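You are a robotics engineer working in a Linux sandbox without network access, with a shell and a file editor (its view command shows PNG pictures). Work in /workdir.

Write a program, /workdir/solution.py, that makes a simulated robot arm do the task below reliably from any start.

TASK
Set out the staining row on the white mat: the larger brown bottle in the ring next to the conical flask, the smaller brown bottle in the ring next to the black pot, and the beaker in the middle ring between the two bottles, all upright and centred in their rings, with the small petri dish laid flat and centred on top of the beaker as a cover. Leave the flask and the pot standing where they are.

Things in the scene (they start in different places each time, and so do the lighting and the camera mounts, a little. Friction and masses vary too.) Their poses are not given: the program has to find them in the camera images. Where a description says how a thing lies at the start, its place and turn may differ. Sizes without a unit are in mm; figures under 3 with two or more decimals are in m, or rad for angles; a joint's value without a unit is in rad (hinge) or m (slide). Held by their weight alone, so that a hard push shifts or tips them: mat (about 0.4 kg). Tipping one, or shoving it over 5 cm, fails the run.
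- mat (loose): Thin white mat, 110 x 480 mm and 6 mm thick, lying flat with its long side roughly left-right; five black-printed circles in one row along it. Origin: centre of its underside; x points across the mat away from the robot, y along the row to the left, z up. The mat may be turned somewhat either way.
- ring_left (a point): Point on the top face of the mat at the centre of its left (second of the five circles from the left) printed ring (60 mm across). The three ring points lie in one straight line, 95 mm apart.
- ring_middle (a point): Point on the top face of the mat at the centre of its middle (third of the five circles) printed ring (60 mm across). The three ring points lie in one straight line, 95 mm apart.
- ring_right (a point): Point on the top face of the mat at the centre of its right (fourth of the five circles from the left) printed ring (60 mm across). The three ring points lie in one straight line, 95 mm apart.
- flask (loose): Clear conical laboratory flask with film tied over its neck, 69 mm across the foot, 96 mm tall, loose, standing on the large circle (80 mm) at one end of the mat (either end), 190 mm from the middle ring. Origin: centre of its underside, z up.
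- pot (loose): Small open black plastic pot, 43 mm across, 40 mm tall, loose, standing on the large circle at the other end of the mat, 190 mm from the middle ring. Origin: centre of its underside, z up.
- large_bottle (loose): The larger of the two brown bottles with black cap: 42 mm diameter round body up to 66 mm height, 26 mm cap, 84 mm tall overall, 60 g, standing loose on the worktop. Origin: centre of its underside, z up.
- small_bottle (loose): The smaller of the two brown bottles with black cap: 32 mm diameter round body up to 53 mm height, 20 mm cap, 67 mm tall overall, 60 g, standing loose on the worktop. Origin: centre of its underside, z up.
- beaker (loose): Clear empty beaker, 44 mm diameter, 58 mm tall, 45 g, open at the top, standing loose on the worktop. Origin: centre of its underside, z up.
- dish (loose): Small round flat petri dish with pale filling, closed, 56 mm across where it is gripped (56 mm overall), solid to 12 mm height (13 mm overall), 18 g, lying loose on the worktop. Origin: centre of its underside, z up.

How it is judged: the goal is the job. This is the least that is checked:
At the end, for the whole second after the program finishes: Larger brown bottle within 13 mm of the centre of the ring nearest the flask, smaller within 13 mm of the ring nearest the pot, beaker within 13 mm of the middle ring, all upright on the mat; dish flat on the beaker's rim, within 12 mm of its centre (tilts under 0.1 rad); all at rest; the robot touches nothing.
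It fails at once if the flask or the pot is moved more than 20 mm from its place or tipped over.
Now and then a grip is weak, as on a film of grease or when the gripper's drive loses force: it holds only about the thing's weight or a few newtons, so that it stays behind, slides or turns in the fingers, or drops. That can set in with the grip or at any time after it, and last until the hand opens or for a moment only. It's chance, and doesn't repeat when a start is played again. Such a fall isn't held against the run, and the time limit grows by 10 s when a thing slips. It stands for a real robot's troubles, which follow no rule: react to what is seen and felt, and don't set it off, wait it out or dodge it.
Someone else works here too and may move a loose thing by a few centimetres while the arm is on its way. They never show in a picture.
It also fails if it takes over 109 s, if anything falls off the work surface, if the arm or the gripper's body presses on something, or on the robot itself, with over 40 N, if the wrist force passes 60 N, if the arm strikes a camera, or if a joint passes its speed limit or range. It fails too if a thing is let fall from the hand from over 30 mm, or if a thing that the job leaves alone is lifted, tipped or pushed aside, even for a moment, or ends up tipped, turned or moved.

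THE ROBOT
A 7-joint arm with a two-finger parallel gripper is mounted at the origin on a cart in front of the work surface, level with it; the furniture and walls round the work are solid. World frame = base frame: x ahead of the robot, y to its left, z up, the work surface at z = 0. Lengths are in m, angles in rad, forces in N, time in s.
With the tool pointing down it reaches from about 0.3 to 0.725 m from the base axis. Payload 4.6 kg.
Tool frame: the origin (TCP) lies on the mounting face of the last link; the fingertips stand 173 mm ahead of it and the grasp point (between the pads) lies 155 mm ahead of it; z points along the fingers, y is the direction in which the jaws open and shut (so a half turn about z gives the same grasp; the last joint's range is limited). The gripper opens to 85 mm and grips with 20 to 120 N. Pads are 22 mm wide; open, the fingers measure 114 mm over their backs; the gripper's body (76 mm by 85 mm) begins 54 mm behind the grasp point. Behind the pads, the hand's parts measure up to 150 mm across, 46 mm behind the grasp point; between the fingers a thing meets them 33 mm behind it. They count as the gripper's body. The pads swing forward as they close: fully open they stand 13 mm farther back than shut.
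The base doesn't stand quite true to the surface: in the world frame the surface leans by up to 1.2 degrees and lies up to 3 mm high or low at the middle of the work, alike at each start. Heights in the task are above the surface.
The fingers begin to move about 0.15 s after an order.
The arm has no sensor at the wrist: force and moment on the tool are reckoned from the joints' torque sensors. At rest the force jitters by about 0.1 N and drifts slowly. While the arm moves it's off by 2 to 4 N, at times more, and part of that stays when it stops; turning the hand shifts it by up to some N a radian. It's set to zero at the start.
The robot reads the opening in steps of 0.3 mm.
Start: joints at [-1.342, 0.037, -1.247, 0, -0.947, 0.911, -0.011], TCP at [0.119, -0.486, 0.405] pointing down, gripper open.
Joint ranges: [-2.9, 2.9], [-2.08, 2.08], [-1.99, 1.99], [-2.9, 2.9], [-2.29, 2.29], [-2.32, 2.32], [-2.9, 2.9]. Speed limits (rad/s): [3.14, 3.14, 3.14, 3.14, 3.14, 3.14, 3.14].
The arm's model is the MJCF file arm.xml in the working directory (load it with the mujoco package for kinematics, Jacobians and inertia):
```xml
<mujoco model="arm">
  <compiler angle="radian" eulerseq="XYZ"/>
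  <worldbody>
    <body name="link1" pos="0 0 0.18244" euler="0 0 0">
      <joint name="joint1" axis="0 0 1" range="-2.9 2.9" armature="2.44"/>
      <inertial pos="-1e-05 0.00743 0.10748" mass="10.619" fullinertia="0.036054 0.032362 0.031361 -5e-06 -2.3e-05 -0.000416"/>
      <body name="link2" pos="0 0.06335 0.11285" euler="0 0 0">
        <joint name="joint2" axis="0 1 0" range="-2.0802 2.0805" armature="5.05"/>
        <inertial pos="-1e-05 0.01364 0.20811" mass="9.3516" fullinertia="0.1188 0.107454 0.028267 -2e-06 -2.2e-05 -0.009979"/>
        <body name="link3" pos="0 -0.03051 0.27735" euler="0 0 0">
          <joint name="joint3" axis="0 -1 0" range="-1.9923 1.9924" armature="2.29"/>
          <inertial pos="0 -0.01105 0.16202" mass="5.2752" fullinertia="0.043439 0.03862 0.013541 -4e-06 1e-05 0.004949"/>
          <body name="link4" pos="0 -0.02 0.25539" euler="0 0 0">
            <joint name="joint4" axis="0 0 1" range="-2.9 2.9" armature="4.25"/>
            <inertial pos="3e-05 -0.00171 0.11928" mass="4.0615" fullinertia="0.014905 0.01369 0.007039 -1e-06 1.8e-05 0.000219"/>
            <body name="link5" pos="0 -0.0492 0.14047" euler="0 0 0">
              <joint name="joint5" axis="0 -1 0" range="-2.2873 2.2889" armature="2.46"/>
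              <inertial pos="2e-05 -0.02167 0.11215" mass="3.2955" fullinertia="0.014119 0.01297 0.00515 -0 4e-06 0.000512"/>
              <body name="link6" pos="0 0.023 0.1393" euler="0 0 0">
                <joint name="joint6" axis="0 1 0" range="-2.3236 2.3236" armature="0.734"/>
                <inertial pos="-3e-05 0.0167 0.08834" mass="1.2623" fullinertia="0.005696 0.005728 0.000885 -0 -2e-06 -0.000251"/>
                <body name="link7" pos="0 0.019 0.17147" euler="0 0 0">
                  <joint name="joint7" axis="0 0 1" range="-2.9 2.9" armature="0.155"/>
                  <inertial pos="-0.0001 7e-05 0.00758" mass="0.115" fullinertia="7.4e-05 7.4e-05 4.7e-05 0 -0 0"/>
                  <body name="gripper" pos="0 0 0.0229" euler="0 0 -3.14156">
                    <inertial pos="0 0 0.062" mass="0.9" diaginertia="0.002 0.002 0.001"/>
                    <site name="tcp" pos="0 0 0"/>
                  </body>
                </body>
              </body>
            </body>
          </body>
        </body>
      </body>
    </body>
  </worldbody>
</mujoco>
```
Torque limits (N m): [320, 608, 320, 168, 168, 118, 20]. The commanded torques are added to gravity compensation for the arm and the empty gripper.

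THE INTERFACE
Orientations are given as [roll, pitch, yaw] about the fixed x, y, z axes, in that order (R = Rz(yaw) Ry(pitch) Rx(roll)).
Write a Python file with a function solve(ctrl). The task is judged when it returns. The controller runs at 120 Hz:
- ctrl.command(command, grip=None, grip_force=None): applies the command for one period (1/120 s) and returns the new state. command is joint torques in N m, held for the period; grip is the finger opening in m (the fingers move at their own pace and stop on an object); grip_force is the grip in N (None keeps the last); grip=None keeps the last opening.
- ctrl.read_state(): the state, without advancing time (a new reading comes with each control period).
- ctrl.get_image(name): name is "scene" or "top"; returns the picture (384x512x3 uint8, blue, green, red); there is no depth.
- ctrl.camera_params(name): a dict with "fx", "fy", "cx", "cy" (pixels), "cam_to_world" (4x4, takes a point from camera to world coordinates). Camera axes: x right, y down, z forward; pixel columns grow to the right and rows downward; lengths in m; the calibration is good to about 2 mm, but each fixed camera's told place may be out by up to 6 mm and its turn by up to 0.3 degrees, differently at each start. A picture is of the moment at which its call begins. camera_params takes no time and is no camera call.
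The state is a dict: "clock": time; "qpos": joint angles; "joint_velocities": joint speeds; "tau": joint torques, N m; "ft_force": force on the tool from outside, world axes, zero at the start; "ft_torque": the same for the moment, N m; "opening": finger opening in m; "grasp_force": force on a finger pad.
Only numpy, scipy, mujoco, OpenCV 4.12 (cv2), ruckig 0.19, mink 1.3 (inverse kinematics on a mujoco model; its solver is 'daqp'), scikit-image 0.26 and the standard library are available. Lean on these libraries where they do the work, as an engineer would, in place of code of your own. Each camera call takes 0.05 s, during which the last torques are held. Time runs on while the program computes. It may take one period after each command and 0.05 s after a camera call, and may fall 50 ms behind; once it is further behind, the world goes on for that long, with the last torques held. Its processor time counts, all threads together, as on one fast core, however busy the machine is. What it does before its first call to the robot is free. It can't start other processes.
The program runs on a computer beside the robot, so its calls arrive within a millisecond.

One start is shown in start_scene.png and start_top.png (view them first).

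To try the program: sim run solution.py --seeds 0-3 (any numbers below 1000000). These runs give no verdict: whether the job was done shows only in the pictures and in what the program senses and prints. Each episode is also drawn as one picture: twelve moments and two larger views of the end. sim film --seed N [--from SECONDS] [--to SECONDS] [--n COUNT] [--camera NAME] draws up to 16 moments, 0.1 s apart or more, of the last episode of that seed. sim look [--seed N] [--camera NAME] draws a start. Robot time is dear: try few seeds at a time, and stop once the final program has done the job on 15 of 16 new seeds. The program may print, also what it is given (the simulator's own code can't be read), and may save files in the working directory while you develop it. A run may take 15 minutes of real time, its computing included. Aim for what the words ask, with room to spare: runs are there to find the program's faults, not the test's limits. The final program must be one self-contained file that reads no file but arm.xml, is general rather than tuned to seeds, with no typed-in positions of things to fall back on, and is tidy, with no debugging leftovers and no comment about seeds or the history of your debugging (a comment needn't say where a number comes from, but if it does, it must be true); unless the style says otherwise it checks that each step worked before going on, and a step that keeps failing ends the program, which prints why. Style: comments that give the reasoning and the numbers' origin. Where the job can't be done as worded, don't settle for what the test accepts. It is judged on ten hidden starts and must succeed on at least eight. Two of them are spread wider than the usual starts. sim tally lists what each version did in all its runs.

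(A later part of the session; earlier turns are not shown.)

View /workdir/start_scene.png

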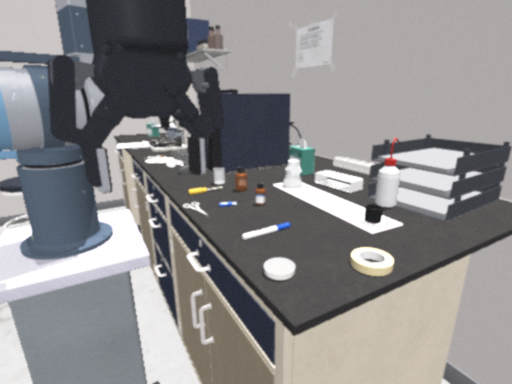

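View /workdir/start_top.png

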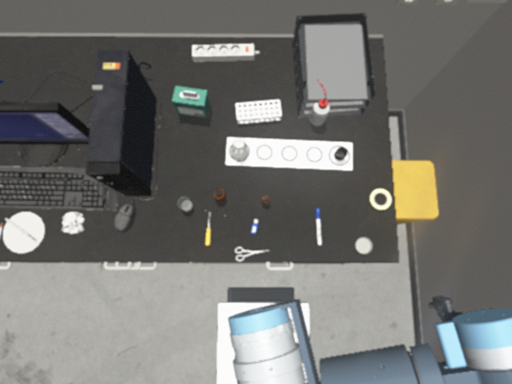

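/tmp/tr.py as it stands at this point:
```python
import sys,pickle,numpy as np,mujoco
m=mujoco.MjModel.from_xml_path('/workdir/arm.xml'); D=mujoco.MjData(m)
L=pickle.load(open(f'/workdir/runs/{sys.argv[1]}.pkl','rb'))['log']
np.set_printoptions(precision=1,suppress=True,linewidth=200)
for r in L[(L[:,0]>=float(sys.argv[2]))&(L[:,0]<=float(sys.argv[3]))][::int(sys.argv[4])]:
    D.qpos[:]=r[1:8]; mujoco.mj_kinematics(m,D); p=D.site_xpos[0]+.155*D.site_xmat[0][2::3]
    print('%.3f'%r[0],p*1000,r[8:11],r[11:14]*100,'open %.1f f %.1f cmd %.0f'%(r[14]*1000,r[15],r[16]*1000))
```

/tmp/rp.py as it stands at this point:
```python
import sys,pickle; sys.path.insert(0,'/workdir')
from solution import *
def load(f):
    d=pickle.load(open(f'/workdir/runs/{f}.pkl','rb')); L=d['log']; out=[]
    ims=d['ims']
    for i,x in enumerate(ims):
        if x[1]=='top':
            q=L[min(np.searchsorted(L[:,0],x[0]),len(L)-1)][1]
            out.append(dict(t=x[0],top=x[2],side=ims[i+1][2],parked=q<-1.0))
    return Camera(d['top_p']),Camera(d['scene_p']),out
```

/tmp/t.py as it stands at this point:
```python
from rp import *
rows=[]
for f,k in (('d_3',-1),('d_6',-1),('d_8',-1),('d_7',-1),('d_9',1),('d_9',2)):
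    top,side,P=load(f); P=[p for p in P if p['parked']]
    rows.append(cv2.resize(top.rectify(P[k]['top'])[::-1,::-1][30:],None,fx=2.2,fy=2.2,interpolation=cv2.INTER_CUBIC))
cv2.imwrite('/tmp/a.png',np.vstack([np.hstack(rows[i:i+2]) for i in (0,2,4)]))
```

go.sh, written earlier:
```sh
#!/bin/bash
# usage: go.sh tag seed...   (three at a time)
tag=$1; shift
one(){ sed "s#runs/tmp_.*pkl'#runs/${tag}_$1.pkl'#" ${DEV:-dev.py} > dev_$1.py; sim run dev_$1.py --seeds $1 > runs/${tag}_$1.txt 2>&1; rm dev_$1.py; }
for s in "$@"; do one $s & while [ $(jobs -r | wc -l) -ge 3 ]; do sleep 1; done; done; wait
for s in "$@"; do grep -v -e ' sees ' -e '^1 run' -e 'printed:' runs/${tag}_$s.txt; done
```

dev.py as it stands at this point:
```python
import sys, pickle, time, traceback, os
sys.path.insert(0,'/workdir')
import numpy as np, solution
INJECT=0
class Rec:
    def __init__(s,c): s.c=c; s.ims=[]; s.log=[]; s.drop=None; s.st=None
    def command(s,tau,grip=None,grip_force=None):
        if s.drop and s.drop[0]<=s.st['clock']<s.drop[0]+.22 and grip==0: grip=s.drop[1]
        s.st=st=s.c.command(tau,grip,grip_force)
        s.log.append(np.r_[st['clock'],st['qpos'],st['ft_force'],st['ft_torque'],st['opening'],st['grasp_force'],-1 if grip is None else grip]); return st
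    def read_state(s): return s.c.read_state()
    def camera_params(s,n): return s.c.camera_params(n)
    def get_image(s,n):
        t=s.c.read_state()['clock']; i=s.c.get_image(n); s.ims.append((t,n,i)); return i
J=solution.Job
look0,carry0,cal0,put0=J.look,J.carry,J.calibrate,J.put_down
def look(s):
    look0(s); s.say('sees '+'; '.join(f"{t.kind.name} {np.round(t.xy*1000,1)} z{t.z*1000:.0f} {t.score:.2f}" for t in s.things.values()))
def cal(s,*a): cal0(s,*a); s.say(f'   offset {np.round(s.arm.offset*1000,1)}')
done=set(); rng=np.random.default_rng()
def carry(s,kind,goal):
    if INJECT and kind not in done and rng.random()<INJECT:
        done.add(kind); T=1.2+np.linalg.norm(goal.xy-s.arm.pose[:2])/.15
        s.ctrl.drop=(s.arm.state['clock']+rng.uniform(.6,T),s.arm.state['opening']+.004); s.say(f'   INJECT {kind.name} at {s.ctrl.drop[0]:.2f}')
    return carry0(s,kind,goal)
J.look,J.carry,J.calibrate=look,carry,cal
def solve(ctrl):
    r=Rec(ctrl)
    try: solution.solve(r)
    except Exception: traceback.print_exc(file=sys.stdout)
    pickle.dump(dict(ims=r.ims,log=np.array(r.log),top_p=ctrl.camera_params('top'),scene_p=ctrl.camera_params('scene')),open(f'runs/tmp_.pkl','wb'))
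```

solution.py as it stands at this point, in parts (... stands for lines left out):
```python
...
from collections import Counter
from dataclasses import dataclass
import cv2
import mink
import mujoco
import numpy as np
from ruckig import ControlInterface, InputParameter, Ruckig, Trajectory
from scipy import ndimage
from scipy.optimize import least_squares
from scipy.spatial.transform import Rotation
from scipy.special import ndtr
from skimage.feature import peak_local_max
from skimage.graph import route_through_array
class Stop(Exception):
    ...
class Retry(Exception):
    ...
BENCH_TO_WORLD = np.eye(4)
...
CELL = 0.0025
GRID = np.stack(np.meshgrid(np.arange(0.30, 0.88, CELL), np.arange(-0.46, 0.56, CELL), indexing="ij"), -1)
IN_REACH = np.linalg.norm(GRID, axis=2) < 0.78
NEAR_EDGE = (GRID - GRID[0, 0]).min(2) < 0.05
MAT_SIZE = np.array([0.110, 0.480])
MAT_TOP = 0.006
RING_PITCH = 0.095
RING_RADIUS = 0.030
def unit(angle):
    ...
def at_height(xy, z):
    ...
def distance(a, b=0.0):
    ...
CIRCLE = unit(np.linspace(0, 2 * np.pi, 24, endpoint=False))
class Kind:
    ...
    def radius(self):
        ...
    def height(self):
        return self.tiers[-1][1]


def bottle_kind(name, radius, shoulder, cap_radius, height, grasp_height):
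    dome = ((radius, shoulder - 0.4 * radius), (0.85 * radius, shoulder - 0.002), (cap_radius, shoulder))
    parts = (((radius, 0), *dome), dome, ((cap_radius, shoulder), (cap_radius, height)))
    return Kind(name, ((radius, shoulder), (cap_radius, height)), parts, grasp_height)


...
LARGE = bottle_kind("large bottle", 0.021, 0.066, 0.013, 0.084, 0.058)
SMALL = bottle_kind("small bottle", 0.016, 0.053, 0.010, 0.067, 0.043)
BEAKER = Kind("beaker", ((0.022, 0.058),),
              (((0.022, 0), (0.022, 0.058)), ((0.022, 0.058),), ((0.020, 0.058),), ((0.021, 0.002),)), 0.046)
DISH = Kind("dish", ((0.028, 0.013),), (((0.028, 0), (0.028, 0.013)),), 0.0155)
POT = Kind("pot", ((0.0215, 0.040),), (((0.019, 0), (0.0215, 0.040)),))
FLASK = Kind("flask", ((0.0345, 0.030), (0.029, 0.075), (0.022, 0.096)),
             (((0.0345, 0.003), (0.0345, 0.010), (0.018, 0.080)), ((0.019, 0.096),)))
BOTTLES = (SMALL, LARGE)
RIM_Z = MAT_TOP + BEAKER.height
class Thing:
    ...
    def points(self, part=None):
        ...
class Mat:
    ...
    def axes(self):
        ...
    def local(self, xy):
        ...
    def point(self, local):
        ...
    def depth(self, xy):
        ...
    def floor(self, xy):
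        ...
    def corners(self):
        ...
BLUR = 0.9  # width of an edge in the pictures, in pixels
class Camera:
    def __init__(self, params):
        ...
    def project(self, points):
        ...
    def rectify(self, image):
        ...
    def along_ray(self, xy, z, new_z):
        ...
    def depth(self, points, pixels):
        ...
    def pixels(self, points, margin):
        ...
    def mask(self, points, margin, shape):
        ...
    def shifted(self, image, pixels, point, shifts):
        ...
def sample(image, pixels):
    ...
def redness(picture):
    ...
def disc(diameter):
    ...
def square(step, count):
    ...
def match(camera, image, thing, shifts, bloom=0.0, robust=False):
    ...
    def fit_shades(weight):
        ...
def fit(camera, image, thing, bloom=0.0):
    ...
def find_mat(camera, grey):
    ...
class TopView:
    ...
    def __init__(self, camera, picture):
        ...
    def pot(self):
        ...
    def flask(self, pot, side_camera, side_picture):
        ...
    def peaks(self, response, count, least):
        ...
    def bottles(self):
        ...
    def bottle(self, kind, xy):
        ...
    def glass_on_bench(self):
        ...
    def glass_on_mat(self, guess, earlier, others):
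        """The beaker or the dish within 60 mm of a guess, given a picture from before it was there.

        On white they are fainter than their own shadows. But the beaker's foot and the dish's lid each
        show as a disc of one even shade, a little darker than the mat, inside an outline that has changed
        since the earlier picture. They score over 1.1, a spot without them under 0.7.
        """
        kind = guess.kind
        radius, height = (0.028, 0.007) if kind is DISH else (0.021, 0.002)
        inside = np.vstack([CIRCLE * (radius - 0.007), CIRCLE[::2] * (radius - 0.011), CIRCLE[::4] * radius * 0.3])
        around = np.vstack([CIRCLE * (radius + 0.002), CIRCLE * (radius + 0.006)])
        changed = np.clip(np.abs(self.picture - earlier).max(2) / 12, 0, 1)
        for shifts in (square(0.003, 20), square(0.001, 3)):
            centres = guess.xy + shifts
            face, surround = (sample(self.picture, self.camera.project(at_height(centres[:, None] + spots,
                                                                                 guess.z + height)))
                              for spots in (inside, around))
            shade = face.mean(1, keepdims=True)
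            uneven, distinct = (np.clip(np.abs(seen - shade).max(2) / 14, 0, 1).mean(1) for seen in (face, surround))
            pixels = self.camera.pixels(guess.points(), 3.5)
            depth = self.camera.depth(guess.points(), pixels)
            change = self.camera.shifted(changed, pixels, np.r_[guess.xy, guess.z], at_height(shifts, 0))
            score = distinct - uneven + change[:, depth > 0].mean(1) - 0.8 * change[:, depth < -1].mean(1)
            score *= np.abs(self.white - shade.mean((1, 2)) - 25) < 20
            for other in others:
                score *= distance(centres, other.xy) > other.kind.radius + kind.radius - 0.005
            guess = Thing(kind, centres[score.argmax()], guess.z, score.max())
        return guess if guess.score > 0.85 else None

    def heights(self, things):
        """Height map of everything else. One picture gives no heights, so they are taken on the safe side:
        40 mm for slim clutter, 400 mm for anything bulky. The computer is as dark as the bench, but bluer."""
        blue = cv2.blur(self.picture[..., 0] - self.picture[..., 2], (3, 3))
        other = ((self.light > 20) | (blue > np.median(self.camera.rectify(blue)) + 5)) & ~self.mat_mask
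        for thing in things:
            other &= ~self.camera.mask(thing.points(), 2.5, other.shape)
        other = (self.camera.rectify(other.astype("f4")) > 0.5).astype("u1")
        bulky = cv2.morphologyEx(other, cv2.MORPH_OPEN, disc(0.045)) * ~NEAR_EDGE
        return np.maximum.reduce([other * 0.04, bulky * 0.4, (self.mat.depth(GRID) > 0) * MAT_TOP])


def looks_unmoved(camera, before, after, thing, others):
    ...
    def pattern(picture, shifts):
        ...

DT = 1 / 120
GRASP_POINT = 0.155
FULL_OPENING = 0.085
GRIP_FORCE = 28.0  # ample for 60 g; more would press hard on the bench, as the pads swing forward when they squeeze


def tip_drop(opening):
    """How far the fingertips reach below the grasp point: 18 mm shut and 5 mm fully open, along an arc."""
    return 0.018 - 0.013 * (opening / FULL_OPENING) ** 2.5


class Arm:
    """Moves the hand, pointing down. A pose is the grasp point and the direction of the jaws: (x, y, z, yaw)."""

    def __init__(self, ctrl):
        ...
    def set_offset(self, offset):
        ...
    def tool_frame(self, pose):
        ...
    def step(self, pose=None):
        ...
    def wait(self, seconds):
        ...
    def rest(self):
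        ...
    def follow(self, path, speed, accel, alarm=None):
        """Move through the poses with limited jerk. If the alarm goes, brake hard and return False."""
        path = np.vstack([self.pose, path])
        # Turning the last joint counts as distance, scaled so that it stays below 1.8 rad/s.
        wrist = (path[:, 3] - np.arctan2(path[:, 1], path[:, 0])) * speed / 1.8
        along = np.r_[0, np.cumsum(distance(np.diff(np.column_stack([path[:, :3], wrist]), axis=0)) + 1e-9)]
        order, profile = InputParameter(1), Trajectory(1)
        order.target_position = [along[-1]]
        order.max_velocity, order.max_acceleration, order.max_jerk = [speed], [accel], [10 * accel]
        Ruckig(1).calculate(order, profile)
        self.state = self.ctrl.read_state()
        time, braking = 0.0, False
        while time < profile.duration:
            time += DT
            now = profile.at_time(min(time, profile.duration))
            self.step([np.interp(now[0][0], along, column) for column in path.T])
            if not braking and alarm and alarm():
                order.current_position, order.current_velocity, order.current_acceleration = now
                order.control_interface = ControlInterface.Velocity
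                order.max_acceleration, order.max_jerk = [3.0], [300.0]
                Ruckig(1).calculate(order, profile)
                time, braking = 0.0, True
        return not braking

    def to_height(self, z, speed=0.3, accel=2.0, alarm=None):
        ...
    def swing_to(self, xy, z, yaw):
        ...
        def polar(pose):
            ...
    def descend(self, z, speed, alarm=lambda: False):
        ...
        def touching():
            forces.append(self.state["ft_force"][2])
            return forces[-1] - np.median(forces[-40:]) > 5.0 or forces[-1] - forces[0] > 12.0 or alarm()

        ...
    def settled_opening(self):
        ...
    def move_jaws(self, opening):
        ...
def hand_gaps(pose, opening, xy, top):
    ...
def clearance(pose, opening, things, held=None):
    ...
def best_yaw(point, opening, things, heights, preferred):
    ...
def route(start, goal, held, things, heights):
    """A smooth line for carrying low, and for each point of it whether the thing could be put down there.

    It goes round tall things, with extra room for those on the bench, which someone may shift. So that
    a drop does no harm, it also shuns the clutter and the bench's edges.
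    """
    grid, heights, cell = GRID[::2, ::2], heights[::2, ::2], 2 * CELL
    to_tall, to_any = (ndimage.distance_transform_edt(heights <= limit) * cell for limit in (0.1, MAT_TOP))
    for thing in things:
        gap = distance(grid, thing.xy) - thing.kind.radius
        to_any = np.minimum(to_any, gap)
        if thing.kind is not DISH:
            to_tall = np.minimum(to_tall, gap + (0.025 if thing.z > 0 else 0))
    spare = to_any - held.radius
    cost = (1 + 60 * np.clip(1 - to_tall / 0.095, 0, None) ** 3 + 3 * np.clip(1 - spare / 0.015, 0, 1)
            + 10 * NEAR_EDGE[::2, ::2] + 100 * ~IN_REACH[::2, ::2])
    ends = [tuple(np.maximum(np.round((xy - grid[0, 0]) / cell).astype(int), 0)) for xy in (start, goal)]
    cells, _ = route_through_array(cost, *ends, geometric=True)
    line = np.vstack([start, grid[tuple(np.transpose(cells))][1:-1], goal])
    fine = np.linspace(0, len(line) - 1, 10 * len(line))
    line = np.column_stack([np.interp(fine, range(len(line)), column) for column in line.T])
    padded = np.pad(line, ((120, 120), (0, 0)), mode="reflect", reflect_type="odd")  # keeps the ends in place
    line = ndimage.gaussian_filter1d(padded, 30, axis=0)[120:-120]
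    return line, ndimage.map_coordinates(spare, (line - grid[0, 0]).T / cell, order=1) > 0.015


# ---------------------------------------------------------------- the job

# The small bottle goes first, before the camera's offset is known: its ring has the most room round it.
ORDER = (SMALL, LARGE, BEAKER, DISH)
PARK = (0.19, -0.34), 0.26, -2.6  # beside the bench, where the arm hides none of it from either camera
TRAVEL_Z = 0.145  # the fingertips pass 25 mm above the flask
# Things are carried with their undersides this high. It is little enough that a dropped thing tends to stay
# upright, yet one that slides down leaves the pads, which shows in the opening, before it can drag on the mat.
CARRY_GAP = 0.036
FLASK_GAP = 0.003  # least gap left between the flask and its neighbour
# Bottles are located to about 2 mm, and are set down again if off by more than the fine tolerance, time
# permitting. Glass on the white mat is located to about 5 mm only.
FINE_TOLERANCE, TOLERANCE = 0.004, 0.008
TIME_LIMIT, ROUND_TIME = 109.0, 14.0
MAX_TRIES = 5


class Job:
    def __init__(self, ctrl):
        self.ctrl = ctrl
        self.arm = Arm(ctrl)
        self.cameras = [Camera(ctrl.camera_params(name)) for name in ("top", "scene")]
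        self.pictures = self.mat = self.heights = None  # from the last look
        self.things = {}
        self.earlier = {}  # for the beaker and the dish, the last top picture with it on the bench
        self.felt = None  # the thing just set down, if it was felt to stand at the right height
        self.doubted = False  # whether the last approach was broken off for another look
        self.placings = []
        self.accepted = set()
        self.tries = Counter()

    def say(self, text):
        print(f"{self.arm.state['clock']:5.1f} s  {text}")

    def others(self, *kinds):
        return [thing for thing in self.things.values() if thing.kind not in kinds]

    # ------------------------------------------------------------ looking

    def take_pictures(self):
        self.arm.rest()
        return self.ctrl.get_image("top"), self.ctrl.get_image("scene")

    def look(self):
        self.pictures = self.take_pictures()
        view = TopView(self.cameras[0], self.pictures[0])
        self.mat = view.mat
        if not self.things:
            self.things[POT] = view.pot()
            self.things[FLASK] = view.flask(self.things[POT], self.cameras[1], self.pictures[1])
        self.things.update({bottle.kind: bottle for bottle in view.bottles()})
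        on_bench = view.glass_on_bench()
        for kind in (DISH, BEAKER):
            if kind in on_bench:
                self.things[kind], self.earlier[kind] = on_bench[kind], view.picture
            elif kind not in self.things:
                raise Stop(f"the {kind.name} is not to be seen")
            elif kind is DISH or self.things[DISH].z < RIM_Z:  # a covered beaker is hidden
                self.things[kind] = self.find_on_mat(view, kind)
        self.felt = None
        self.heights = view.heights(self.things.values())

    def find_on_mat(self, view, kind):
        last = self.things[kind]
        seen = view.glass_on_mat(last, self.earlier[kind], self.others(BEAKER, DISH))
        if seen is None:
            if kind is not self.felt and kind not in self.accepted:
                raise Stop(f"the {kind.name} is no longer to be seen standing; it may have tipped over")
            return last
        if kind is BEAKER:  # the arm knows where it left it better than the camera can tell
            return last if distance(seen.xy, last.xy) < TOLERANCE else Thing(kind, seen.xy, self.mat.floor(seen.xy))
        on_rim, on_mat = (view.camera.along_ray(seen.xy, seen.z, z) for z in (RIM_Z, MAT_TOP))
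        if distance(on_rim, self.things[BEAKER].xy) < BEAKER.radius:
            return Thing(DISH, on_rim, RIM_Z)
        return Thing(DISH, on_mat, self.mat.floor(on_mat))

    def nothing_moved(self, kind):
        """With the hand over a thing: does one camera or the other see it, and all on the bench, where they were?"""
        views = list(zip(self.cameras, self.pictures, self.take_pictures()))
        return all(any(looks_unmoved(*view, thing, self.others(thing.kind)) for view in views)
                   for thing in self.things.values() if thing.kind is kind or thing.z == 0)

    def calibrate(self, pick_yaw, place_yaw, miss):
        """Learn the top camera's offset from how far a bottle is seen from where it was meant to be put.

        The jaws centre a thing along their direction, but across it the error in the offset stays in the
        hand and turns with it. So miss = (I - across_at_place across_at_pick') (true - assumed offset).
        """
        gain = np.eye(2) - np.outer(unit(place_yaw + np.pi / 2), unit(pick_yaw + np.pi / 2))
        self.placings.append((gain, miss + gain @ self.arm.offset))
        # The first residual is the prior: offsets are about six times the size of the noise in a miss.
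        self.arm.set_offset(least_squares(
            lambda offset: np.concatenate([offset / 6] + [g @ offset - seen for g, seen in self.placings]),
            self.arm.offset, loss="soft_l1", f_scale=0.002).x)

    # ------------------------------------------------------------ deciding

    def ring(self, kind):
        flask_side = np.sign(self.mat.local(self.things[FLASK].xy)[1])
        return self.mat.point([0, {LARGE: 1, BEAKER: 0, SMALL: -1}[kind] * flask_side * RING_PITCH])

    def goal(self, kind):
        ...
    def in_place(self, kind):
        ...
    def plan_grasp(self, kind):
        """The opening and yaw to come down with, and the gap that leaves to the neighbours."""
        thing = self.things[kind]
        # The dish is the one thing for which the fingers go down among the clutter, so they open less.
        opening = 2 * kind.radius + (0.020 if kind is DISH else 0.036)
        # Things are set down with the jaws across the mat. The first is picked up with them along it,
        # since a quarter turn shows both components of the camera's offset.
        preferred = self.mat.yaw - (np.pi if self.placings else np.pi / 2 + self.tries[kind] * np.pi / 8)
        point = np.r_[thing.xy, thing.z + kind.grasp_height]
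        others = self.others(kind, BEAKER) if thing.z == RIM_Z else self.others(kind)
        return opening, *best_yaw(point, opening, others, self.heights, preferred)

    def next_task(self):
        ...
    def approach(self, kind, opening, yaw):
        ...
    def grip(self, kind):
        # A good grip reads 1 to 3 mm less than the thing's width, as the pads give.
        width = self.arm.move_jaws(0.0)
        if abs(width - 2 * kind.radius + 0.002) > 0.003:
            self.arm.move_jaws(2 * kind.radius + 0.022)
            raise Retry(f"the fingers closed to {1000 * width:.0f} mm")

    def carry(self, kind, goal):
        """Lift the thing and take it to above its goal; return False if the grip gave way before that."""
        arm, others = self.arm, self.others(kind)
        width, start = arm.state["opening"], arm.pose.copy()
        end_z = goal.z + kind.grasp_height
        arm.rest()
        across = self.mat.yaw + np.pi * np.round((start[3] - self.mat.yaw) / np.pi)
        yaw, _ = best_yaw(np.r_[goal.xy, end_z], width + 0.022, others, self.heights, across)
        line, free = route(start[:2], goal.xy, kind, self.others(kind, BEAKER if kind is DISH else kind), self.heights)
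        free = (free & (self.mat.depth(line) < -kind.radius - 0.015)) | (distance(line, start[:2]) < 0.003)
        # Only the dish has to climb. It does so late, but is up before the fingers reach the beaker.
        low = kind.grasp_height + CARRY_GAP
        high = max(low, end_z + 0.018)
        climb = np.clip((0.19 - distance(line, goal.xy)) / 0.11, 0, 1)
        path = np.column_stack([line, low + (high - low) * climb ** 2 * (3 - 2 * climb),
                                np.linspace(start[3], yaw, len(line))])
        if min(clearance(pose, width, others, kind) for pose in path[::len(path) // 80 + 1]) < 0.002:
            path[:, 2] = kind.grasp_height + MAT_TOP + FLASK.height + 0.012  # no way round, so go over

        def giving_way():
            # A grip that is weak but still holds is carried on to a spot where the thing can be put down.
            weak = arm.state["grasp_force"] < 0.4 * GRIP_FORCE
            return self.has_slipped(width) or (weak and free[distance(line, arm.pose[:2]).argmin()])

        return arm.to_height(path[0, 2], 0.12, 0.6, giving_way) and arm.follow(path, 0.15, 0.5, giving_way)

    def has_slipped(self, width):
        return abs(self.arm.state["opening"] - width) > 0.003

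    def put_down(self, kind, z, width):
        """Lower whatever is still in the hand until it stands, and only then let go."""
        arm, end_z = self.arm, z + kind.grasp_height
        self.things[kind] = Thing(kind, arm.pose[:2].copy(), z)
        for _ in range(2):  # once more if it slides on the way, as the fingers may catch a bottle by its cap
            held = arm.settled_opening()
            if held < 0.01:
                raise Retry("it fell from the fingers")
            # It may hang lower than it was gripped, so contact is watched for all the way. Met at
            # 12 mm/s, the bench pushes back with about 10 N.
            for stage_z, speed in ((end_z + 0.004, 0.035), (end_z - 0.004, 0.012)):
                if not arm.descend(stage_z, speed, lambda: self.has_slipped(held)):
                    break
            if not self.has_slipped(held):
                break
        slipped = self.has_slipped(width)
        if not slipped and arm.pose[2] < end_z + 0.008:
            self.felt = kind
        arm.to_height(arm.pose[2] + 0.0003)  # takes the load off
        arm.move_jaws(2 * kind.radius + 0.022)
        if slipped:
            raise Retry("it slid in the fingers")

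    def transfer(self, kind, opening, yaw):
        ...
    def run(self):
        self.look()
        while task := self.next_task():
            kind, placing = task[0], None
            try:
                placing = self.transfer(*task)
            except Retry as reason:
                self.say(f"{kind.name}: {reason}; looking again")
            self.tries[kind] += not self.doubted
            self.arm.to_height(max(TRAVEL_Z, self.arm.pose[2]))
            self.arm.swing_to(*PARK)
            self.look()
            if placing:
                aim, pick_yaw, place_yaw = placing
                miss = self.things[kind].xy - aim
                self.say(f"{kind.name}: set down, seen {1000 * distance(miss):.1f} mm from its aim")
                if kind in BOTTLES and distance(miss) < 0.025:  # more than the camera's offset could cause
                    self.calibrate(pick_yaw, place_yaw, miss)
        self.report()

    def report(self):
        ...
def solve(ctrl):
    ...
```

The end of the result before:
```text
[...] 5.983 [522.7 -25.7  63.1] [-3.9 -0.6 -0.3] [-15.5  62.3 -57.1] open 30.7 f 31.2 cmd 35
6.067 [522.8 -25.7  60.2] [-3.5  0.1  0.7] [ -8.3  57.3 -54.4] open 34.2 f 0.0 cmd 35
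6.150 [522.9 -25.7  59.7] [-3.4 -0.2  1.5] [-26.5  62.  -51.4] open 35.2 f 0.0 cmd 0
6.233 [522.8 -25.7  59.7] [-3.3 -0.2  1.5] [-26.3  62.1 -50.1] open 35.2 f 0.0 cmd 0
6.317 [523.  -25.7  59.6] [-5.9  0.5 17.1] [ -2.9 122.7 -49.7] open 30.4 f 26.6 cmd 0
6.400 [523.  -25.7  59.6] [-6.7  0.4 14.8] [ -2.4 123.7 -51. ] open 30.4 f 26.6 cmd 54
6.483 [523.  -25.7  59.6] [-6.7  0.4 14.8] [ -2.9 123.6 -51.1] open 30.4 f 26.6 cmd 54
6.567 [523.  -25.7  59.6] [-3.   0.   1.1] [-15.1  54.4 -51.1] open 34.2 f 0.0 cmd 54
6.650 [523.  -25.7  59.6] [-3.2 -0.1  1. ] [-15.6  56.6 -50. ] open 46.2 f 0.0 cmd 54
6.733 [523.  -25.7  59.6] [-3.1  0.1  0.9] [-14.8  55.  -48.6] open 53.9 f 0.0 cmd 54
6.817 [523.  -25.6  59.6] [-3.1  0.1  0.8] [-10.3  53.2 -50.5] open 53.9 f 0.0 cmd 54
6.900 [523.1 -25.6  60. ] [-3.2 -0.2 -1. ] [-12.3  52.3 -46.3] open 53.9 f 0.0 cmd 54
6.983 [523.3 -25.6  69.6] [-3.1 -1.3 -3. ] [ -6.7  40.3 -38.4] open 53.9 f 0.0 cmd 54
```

```bash
cd /workdir; sim film --seed 3 --from 53.3 --to 54.0 --n 8 --camera scene; python3 -c "
import cv2,numpy as np,glob
a=cv2.imread('pics/part_1_8.png'); b=cv2.imread(sorted(glob.glob('pics/part_*_3.png'))[-1]); print(b.shape)
def tiles(a,n,x,y,w=4):
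    W=a.shape[1]//w; H=W*3//4; k=W/300
    return [cv2.resize(a[(i//w)*H+int(y*k):(i//w)*H+int((y+48)*k),(i%w)*W+int(x*k):(i%w)*W+int((x+36)*k)],(216,288),interpolation=cv2.INTER_CUBIC) for i in n]
cv2.imwrite('/tmp/a.png',(255*(np.vstack([np.hstack(tiles(a,range(2,10),110,80)),np.hstack(tiles(b,range(8),145,85))])/255)**.6).astype('u1'))"
```

View /tmp/a.png

```text
picture: /workdir/pics/part_2_3.png
(900, 1200, 3)
```

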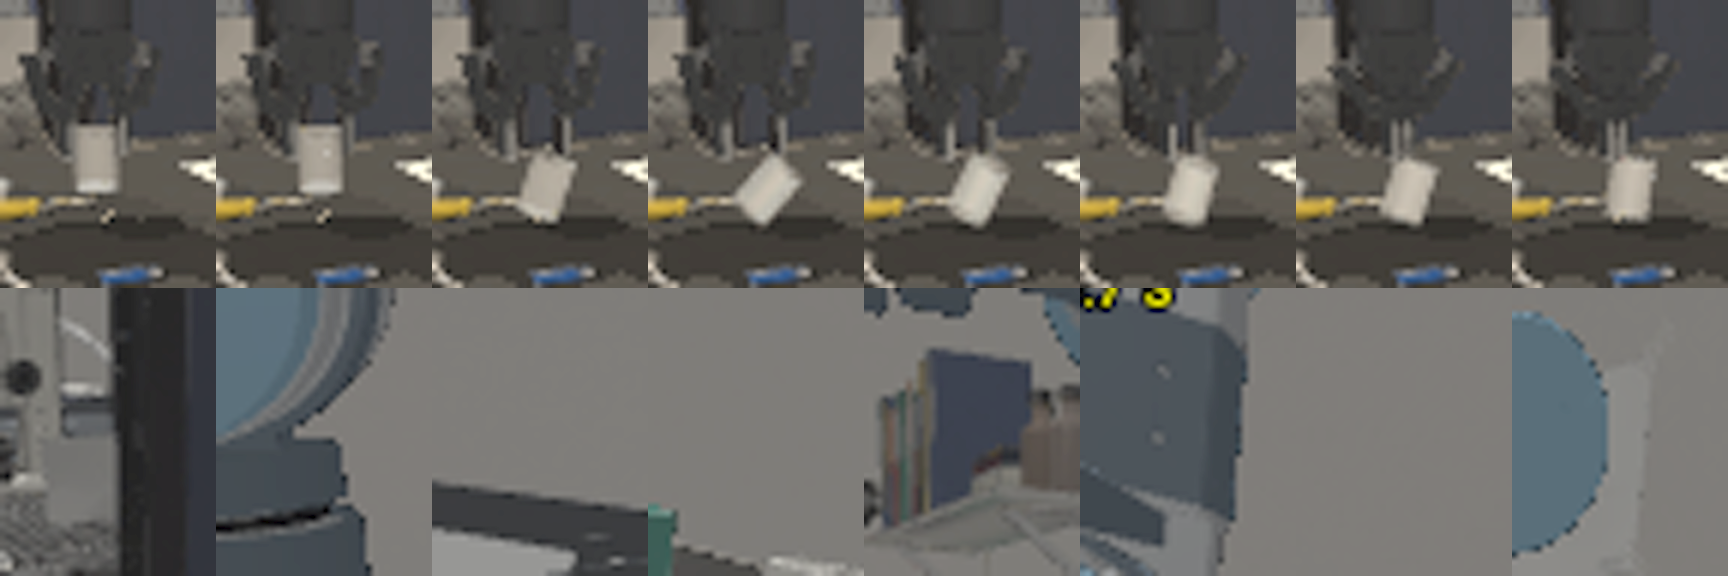

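```bash
cd /workdir; python3 - <<'E'
import pickle,numpy as np
L=pickle.load(open('runs/d_9.pkl','rb'))['log']
for t in (7.5,14,17.3): 
    r=L[np.searchsorted(L[:,0],t)]; print(t,'yaw',r[1]-np.pi/2-r[7],r[14])
E
python3 /tmp/tr.py d_9 6.6 7.9 15;  python3 /tmp/tr.py d_9 12.5 18 30
cat > /tmp/t.py <<'E'
from rp import *
np.set_printoptions(precision=1,suppress=True)
top,side,P=load('d_9'); P=[p for p in P if p['parked']]; v=TopView(top,P[1]['top'])
im=np.dstack([np.maximum(np.clip(v.red/15,0,1),np.clip((v.dark-70)/60,0,1))*40,v.red]).astype('f4')
for b in (0,.5):
    t=fit(top,im,Thing(SMALL,np.array([.621,-.108]),0),b); print(t.xy*1000,t.score)
def dish(v,before,xy,col,tol,w):
    r=.028
    inner=np.vstack([CIRCLE[::k]*q for q,k in ((r-.006,1),(r-.011,2),(r*.3,4))]); outer=np.vstack([CIRCLE*(r+.002),CIRCLE*(r+.005)])
    c=xy+square(.001,12)
    I,O=[sample(v.picture,v.camera.project(at_height(c[:,None]+s,.071))) for s in (inner,outer)]
    mu=I.mean(1,keepdims=True) if col is None else np.median(I,1,keepdims=True)
    d=lambda X: np.clip(np.abs(X-mu).max(2)/tol,0,1).mean(1)
    s=d(O)-w*d(I); return c[s.argmax()]
for f in 'b_4 b_20 b_11 b_13 b_25 b_10 c_1 c_2 c_18 d_5'.split():
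    top,side,P=load(f); P=[p for p in P if p['parked']]; v=TopView(top,P[-1]['top'])
    cur=v.glass_on_mat(Thing(DISH,v.mat.centre,RIM_Z),P[-2]['top'],[])
    bk=v.glass_on_mat(Thing(BEAKER,v.mat.centre,MAT_TOP),P[-2]['top'],[])
    print(f,(cur.xy-v.mat.centre)*1000,round(cur.score,2),*[(dish(v,None,v.mat.centre,c,tol,w)-v.mat.centre)*1000 for c,tol,w in ((None,14,1),(None,8,1),(1,8,1),(1,8,1.5),(1,6,1))])
E
cd /tmp; python3 t.py
```

```text
7.5 yaw -2.888745258090859 0.023229
14 yaw -1.9562513523128406 0.032574
17.3 yaw -3.135646487250545 0.032574
6.600 [ 623.1 -126.8   78.4] [-1.1 -0.3 -0.7] [-7.4  0.4  6.8] open 33.6 f 0.0 cmd 35
6.725 [ 627.9 -122.1   78.5] [-0.3 -1.2 -1.3] [-6.9  5.7 -4.4] open 35.2 f 0.0 cmd 0
6.850 [ 627.9 -122.1   78.5] [-0.4 -1.3 -1.3] [-8.7  7.6 -2.7] open 29.4 f 0.1 cmd 0
6.975 [ 628.  -122.1   78.6] [-0.5 -1.3  2.3] [-2.8  4.1 -1.3] open 17.4 f 27.2 cmd 0
7.100 [ 628.  -122.1   78.6] [-0.5 -1.4  3.3] [-2.2  4.5 -1. ] open 17.4 f 27.3 cmd 0
7.225 [ 627.6 -122.1   76.8] [-0.1 -3.1 10.8] [-36.4  23.2  -0.8] open 17.4 f 27.1 cmd 0
7.350 [ 627.7 -122.1   76.8] [-2.1 -3.  13.8] [-39.1  49.8  -0.5] open 17.4 f 27.4 cmd 54
7.475 [ 627.8 -122.1   76.5] [-0.8 -1.2 -0.2] [-18.2  10.7  -2. ] open 19.8 f 0.5 cmd 54
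7.600 [ 627.6 -122.    75.4] [-0.  -0.7 -0.7] [-3.2  3.8 -3.5] open 38.2 f 0.0 cmd 54
7.725 [ 627.6 -122.    75.4] [ 0.2 -0.7 -0.6] [-4.1  2.5 -2.3] open 53.7 f 0.0 cmd 54
7.850 [ 627.6 -122.    75.4] [ 0.  -0.7 -0.8] [-4.6  3.7 -4.1] open 53.9 f 0.0 cmd 54
12.500 [ 620.2 -109.4   81.6] [-0.9  0.8  0.9] [3.  0.1 5.3] open 68.1 f 0.0 cmd 68
12.750 [ 620.3 -109.3   71.7] [-0.8  0.6  0.1] [-2.4 -1.6  3.5] open 68.1 f 0.0 cmd 68
13.000 [ 620.4 -109.2   61.7] [-0.7  0.3 -0. ] [-1.9 -1.9  5.1] open 68.1 f 0.0 cmd 68
13.250 [ 620.5 -109.1   51.7] [-1.  -0.4 -1.2] [-10.4  -7.8   9.7] open 68.1 f 0.0 cmd 68
13.500 [ 620.6 -109.    42.7] [-0.8  0.7 -1.1] [-9.3 -4.4  3.7] open 68.1 f 0.0 cmd 68
13.750 [ 620.7 -109.1   42.5] [-0.9  0.6 -1. ] [-10.4  -6.3   5.9] open 64.6 f 0.0 cmd 0
14.000 [ 620.7 -109.    42.5] [-3.3  0.4  9.1] [-1.8 35.8  6.5] open 32.6 f 26.3 cmd 0
14.250 [ 620.7 -109.    42.5] [-3.2  0.3  9.3] [-5.8 33.5  5.7] open 32.6 f 26.3 cmd 0
14.500 [ 621.1 -109.1   58.9] [-0.5  0.8 -2.4] [-18.   -8.4   1.3] open 32.6 f 26.9 cmd 0
14.750 [ 620.3 -109.1   78.3] [-0.8  0.6 -1.6] [-13.9  -7.1   3.9] open 32.6 f 26.9 cmd 0
15.000 [ 622.  -108.4   78.9] [-1.3  0.7 -1.5] [-14.3  -3.2   5.3] open 32.6 f 26.9 cmd 0
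15.250 [637.9 -97.9  78.8] [-1.3 -0.4 -2.1] [-11.5  -6.5  13.2] open 32.6 f 26.9 cmd 0
15.500 [657.9 -87.1  79.1] [-1.4 -1.2 -1.4] [-2.7 -3.8 11.4] open 32.6 f 26.9 cmd 0
15.750 [679.3 -81.1  79.4] [-1.4 -0.2 -0.8] [-0.3 -5.4 11.9] open 32.6 f 26.9 cmd 0
16.000 [691.2 -78.9  79.5] [-1.2 -0.8 -1. ] [-0.  -4.9  4.9] open 32.6 f 26.9 cmd 0
16.250 [691.5 -78.9  79.5] [-2.3 -1.4 -1.3] [-0.4 -2.1  6.5] open 32.6 f 26.9 cmd 0
16.500 [691.1 -78.8  72.4] [-1.1 -1.3 -1.1] [ 1.6 -0.9  0.2] open 32.6 f 26.9 cmd 0
16.750 [691.6 -78.8  63.3] [-0.9 -1.4 -0.9] [ 3.3 -1.2 -3.6] open 32.6 f 26.9 cmd 0
17.000 [691.7 -78.7  54.6] [-0.9 -1.7 -1.1] [ 4.5 -2.8 -3.7] open 32.6 f 26.9 cmd 0
17.250 [691.8 -78.7  52.4] [-0.9 -1.3 -1.4] [-0.8  2.5 -3. ] open 32.6 f 26.9 cmd 0
17.500 [691.7 -78.6  49.4] [-0.9 -1.5  4.9] [ 7.3  5.7 -2.7] open 32.6 f 27.1 cmd 0
17.750 [691.8 -78.6  49.4] [-0.6 -1.2  4.2] [ 7.9 -3.4 -3.3] open 32.6 f 26.9 cmd 54
18.000 [691.8 -78.6  49.4] [-0.7 -0.8  1.2] [12.  -8.8 -0.5] open 53.9 f 0.0 cmd 54
[ 621.  -109.7] 0.6815233794239599
[ 623.3 -109.7] 0.6208223369924084
b_4 [ 0. -1.] 1.49 [ 0. -1.] [-1. -1.] [-1. -2.] [-1. -2.] [-1. -3.]
b_20 [-1.  0.] 1.43 [-2.  0.] [-3.  0.] [0. 1.] [0. 1.] [0. 2.]
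b_11 [2. 0.] 1.5 [2. 1.] [0. 0.] [ 0. -1.] [0. 0.] [ 0. -1.]
b_13 [-1. -2.] 1.34 [-3. -1.] [-3. -2.] [-3. -2.] [-2. -2.] [-2. -2.]
b_25 [-2.  1.] 1.28 [-1.  1.] [-3.  0.] [-3.  0.] [-3.  0.] [-3.  0.]
b_10 [-2. -2.] 1.24 [-3. -1.] [-3. -1.] [-3. -1.] [-3. -1.] [-3. -1.]
c_1 [-2.  1.] 1.33 [-2.  1.] [-1.  1.] [-2.  1.] [-2.  0.] [-2.  0.]
c_2 [-1.  0.] 1.49 [-1.  0.] [-2. -1.] [-2. -1.] [-2. -1.] [-2. -1.]
c_18 [-6. -3.] 1.31 [-2. -1.] [-5. -3.] [-3. -1.] [-3. -1.] [-3. -1.]
d_5 [-3. -1.] 1.47 [-2. -1.] [-2. -1.] [-3. -2.] [-3. -2.] [-3. -2.]
```

```bash
cd /workdir; python3 - <<'E'
s=open('solution.py').read()
def rep(a,b,n=1):
    global s
    assert s.count(a)>=1,a
    s=s.replace(a,b)

# dish / beaker on the mat
a=s.index('        kind = guess.kind\n'); b=s.index('    def heights(')
s=s[:a]+'''        kind = guess.kind
        radius, height = (0.028, 0.007) if kind is DISH else (0.021, 0.002)
        inside = np.vstack([CIRCLE * (radius - 0.006), CIRCLE[::2] * (radius - 0.011), CIRCLE[::4] * radius * 0.3])
        around = np.vstack([CIRCLE * (radius + 0.002), CIRCLE * (radius + 0.005)])
        changed = np.clip(np.abs(self.picture - earlier).max(2) / 12, 0, 1)
        pixels = self.camera.pixels(guess.points(), 3.5)
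        depth = self.camera.depth(guess.points(), pixels)

        def evidence(centres):
            face, surround = (
                sample(self.picture, self.camera.project(at_height(centres[:, None] + spots, guess.z + height)))
                for spots in (inside, around))
            shade = face.mean(1, keepdims=True)
            uneven, distinct = (np.clip(np.abs(seen - shade).max(2) / 14, 0, 1).mean(1) for seen in (face, surround))
            change = self.camera.shifted(changed, pixels, np.r_[guess.xy, guess.z], at_height(centres - guess.xy, 0))
            possible = np.abs(self.white - shade.mean((1, 2)) - 25) < 20
            for other in others:
                possible &= distance(centres, other.xy) > other.kind.radius + kind.radius - 0.005
            return (possible * (distinct - uneven),
                    possible * (change[:, depth > 0].mean(1) - 0.8 * change[:, depth < -1].mean(1)))

        centres = guess.xy + square(0.003, 20)
        score = sum(evidence(centres))
        if score.max() < 0.85:
            return None
        centres = centres[score.argmax()] + square(0.001, 6)
        even_disc, new_outline = evidence(centres)
        # A new shadow pulls the outline aside; the dish's lid is clear enough to do without it.
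        best = np.argmax(even_disc if kind is DISH else even_disc + new_outline)
        return Thing(kind, centres[best], guess.z, score.max())

'''+s[b:]

# braking
rep('''        """Move through the poses with limited jerk. If the alarm goes, brake hard and return False."""''',
'''        """Move through the poses with limited jerk. The alarm may return a deceleration to stop with, in
        which case the result is False."""''')
rep("time, braking = 0.0, False","time, braking = 0.0, 0.0")
rep('''            if not braking and alarm and alarm():
''','''            if alarm and (wanted := alarm()) > braking:
''')
rep('''                order.max_acceleration, order.max_jerk = [3.0], [300.0]
                Ruckig(1).calculate(order, profile)
                time, braking = 0.0, True''','''                order.max_acceleration, order.max_jerk = [wanted], [30 * wanted ** 2]
                Ruckig(1).calculate(order, profile)
                time, braking = 0.0, wanted''')
rep("            return forces[-1] - np.median(forces[-40:]) > 5.0 or forces[-1] - forces[0] > 12.0 or alarm()",
"            return HARD_STOP * (forces[-1] - np.median(forces[-40:]) > 5.0 or forces[-1] - forces[0] > 12.0 or alarm())")
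rep('''

def tip_drop(''','''HARD_STOP, SOFT_STOP = 3.0, 0.6  # m/s^2


def tip_drop(''')
rep('''            # A grip that is weak but still holds is carried on to a spot where the thing can be put down.
            weak = arm.state["grasp_force"] < 0.4 * GRIP_FORCE
            return self.has_slipped(width) or (weak and free[distance(line, arm.pose[:2]).argmin()])
''','''            # Once the thing is out of the pads, stop at once. A weak grip is carried on to a spot where the
            # thing can be put down, and stopped softly: a jolt would set it spinning as it slides out.
            if self.has_slipped(width):
                return HARD_STOP
            weak = arm.state["grasp_force"] < 0.4 * GRIP_FORCE
            return SOFT_STOP * (weak and free[distance(line, arm.pose[:2]).argmin()])
''')
rep("arm.follow(path, 0.15, 0.5, giving_way)","arm.follow(path, 0.13, 0.5, giving_way)")

# squeeze
rep('''        return self.tiers[-1][1]

''','''        return self.tiers[-1][1]

    @property
    def squeeze(self):
        """The opening to ask for when gripping. Should the thing slide out, this still catches a bottle
        by its cap, but does not pinch the beaker's wall."""
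        return 2 * self.tiers[-1][0] - 0.012

''')
rep("width = self.arm.move_jaws(0.0)","width = self.arm.move_jaws(kind.squeeze)")
rep("if held < 0.01:","if held < kind.squeeze + 0.002:")

# calibration
a=s.index('        gain = np.eye(2) - np.outer('); b=s.index('    # ------------------------------------------------------------ deciding')
s=s[:a]+'''        gain = np.eye(2) - np.outer(unit(place_yaw + np.pi / 2), unit(pick_yaw + np.pi / 2))
        expected = gain @ self.offset_variance @ gain.T + 0.0015 ** 2 * np.eye(2)
        if miss @ np.linalg.solve(expected, miss) > 3.5 ** 2:  # too far out to be the camera's doing
            self.offset_variance = OFFSET_VARIANCE
            return
        blend = self.offset_variance @ gain.T @ np.linalg.inv(expected)
        self.arm.set_offset(self.arm.offset + blend @ miss)
        # The offset differs by a millimetre or so from one part of the bench to another.
        self.offset_variance = (np.eye(2) - blend @ gain) @ self.offset_variance + 0.0007 ** 2 * np.eye(2)

'''+s[b:]
rep("So miss = (I - across_at_place across_at_pick') (true - assumed offset).","So miss = (I - across_at_place across_at_pick') (true - assumed offset),\n        which is one step of a Kalman filter.")
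rep("        self.placings = []\n","        self.offset_variance = OFFSET_VARIANCE\n")
rep("MAX_TRIES = 5\n","MAX_TRIES = 5\nOFFSET_VARIANCE = 0.005 ** 2 * np.eye(2)  # 6 mm and 0.3 degrees at 1.35 m, taken as the limits of the error\n")
rep('''        # Things are set down with the jaws across the mat. The first is picked up with them along it,
        # since a quarter turn shows both components of the camera's offset.
        preferred = self.mat.yaw - (np.pi if self.placings else np.pi / 2 + self.tries[kind] * np.pi / 8)
''','''        # Things are set down with the jaws across the mat. While the camera's offset is unknown, a bottle
        # is picked up with them along it, since a quarter turn shows both of the offset's components.
        learning = kind in BOTTLES and self.offset_variance.max() > 0.003 ** 2
        preferred = self.mat.yaw - (np.pi / 2 if learning else np.pi)
''')
rep('''            kind, placing = task[0], None
''','''            kind, placing = task[0], None
            well_seen = self.things[kind].score > 0.75  # not so if it leans on the mat's edge, say
''')
rep('''                if kind in BOTTLES and distance(miss) < 0.025:  # more than the camera's offset could cause
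''','''                if kind in BOTTLES and well_seen:
''')
open('solution.py','w').write(s)

s=open('dev.py').read()
rep('''        if s.drop and s.drop[0]<=s.st['clock']<s.drop[0]+.22 and grip==0: grip=s.drop[1]
''','''        if s.drop and s.drop[0]<=s.st['clock']<s.drop[0]+.27 and grip is not None and grip<s.drop[1]-.004: grip=s.drop[1]+min(1,(s.st['clock']-s.drop[0])/.17)*.0019
''')
rep("s.arm.state['opening']+.004","s.arm.state['opening']")
open('dev.py','w').write(s)
E
sed 's/^INJECT=0/INJECT=0.8/' dev.py > devi.py; sed -i 's/if INJECT and kind not in done/if INJECT and kind.name in ("beaker","dish") and kind not in done/; s/^INJECT=0.8/INJECT=1/' devi.py; DEV=devi.py ./go.sh e 3 6 7 8 9 12
```

```text
seed 3: ran (72.93 s, 2.54 s of it while the program computed)
  peaks (forces smoothed over 0.04 s; joint_speed as a share of its limit): {'wrist_N': 26.06, 'joint_speed': 0.49}; upsets: ['large_bottle was moved 25 mm at 2.2 s']
      3.1 s  small bottle: something may have been moved; looking again
     16.9 s  small bottle: set down, seen 1.3 mm from its aim
     16.9 s     offset [ 0.2 -1.5]
     21.8 s  large bottle: the grip gave way
     34.2 s  large bottle: set down, seen 4.1 mm from its aim
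     34.2 s     offset [ 1.  -4.6]
     43.6 s  large bottle: set down, seen 1.4 mm from its aim
     43.6 s     offset [ 0.6 -4.9]
     47.6 s     INJECT beaker at 49.49
     52.7 s  beaker: set down, seen 0.0 mm from its aim
     56.5 s     INJECT dish at 58.56
     59.0 s  dish: the grip gave way
     59.2 s  dish: it fell from the fingers; looking again
     71.2 s  dish: set down, seen 3.6 mm from its aim
     71.2 s  the row is set out
seed 3 drawn, picture: /workdir/pics/film_50_3.png
seed 6: ran (76.91 s, 1.8 s of it while the program computed)
  peaks (forces smoothed over 0.04 s; joint_speed as a share of its limit): {'wrist_N': 23.37, 'joint_speed': 0.48}
     11.9 s  small bottle: set down, seen 3.7 mm from its aim
     11.9 s     offset [ 1.8 -1.5]
     25.2 s  large bottle: set down, seen 2.5 mm from its aim
     25.2 s     offset [ 1.  -2.3]
     29.9 s     INJECT beaker at 31.07
     31.6 s  beaker: the grip gave way
     31.7 s  beaker: it fell from the fingers; looking again
     47.1 s  beaker: set down, seen 8.0 mm from its aim
     57.0 s  beaker: set down, seen 0.0 mm from its aim
     60.9 s     INJECT dish at 62.28
     62.8 s  dish: the grip gave way
     62.9 s  dish: it fell from the fingers; looking again
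     75.2 s  dish: set down, seen 0.0 mm from its aim
     75.2 s  the row is set out
seed 6 drawn, picture: /workdir/pics/film_52_6.png
seed 7: ran (63.6 s, 1.68 s of it while the program computed)
  peaks (forces smoothed over 0.04 s; joint_speed as a share of its limit): {'wrist_N': 19.21, 'joint_speed': 0.46}
     12.0 s  small bottle: set down, seen 3.6 mm from its aim
     12.0 s     offset [1.1 2.1]
     23.4 s  large bottle: set down, seen 1.4 mm from its aim
     23.4 s     offset [1.4 1.9]
     27.0 s     INJECT beaker at 30.39
     30.9 s  beaker: the grip gave way
     31.0 s  beaker: it fell from the fingers; looking again
     38.1 s  beaker: the fingers closed to 37 mm; looking again
     45.3 s  beaker: the fingers closed to 37 mm; looking again
     52.5 s  beaker: the fingers closed to 36 mm; looking again
     59.6 s  beaker: the fingers closed to 38 mm; looking again
    Stopped: the beaker is not in its place after 5 tries.
seed 7 drawn, picture: /workdir/pics/film_51_7.png
seed 8: ran (85.48 s, 1.71 s of it while the program computed)
  peaks (forces smoothed over 0.04 s; joint_speed as a share of its limit): {'wrist_N': 24.31, 'joint_speed': 0.46}; upsets: ['large_bottle was moved 16 mm at 5.7 s']
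     11.9 s  small bottle: set down, seen 3.3 mm from its aim
     11.9 s     offset [-0.3 -3.3]
     23.4 s  large bottle: set down, seen 1.4 mm from its aim
     23.4 s     offset [-0.4 -3.3]
     27.8 s     INJECT beaker at 30.25
     30.8 s  beaker: the grip gave way
     30.9 s  beaker: it fell from the fingers; looking again
     36.1 s  beaker: something may have been moved; looking again
     48.3 s  beaker: set down, seen 8.1 mm from its aim
     51.0 s  beaker: something may have been moved; looking again
     63.2 s  beaker: set down, seen 0.0 mm from its aim
     67.7 s     INJECT dish at 71.06
     68.2 s  dish: the grip gave way
     68.4 s  dish: it fell from the fingers; looking again
     83.9 s  dish: set down, seen 2.2 mm from its aim
     83.9 s  the row is set out
seed 8 drawn, picture: /workdir/pics/film_53_8.png
seed 9: ran (92.3 s, 1.79 s of it while the program computed)
  peaks (forces smoothed over 0.04 s; joint_speed as a share of its limit): {'wrist_N': 25.73, 'joint_speed': 0.57}; upsets: ['large_bottle was moved 22 mm at 5.5 s']
      6.3 s  small bottle: the grip gave way
     16.1 s  small bottle: set down, seen 7.8 mm from its aim
     16.1 s     offset [5. 5.]
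     18.2 s  small bottle: something may have been moved; looking again
     30.6 s  small bottle: set down, seen 2.7 mm from its aim
     30.6 s     offset [5.2 2.9]
     32.9 s  large bottle: something may have been moved; looking again
     39.2 s  large bottle: the grip gave way
     49.7 s  large bottle: set down, seen 0.9 mm from its aim
     49.7 s     offset [5.1 2.9]
     54.0 s     INJECT beaker at 55.62
     56.2 s  beaker: the grip gave way
     56.3 s  beaker: it fell from the fingers; looking again
     68.9 s  beaker: set down, seen 0.0 mm from its aim
     73.5 s     INJECT dish at 74.28
     74.8 s  dish: the grip gave way
     74.9 s  dish: it fell from the fingers; looking again
     90.7 s  dish: set down, seen 1.4 mm from its aim
     90.7 s  the row is set out
seed 9 drawn, picture: /workdir/pics/film_54_9.png
seed 12: ran (69.13 s, 1.24 s of it while the program computed)
  peaks (forces smoothed over 0.04 s; joint_speed as a share of its limit): {'wrist_N': 20.92, 'joint_speed': 0.52}
     12.3 s  small bottle: set down, seen 3.9 mm from its aim
     12.3 s     offset [0.1 4.1]
     16.5 s  large bottle: the grip gave way
     26.7 s  large bottle: set down, seen 2.4 mm from its aim
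     26.7 s     offset [-0.9  5.2]
     30.9 s     INJECT beaker at 32.02
     32.5 s  beaker: the grip gave way
     32.7 s  beaker: it fell from the fingers; looking again
     45.6 s  beaker: set down, seen 0.0 mm from its aim
     49.7 s     INJECT dish at 52.14
     49.9 s  dish: the grip gave way
     52.6 s  dish: the grip gave way
     52.8 s  dish: it fell from the fingers; looking again
     67.6 s  dish: set down, seen 2.2 mm from its aim
     67.6 s  the row is set out
seed 12 drawn, picture: /workdir/pics/film_55_12.png
```

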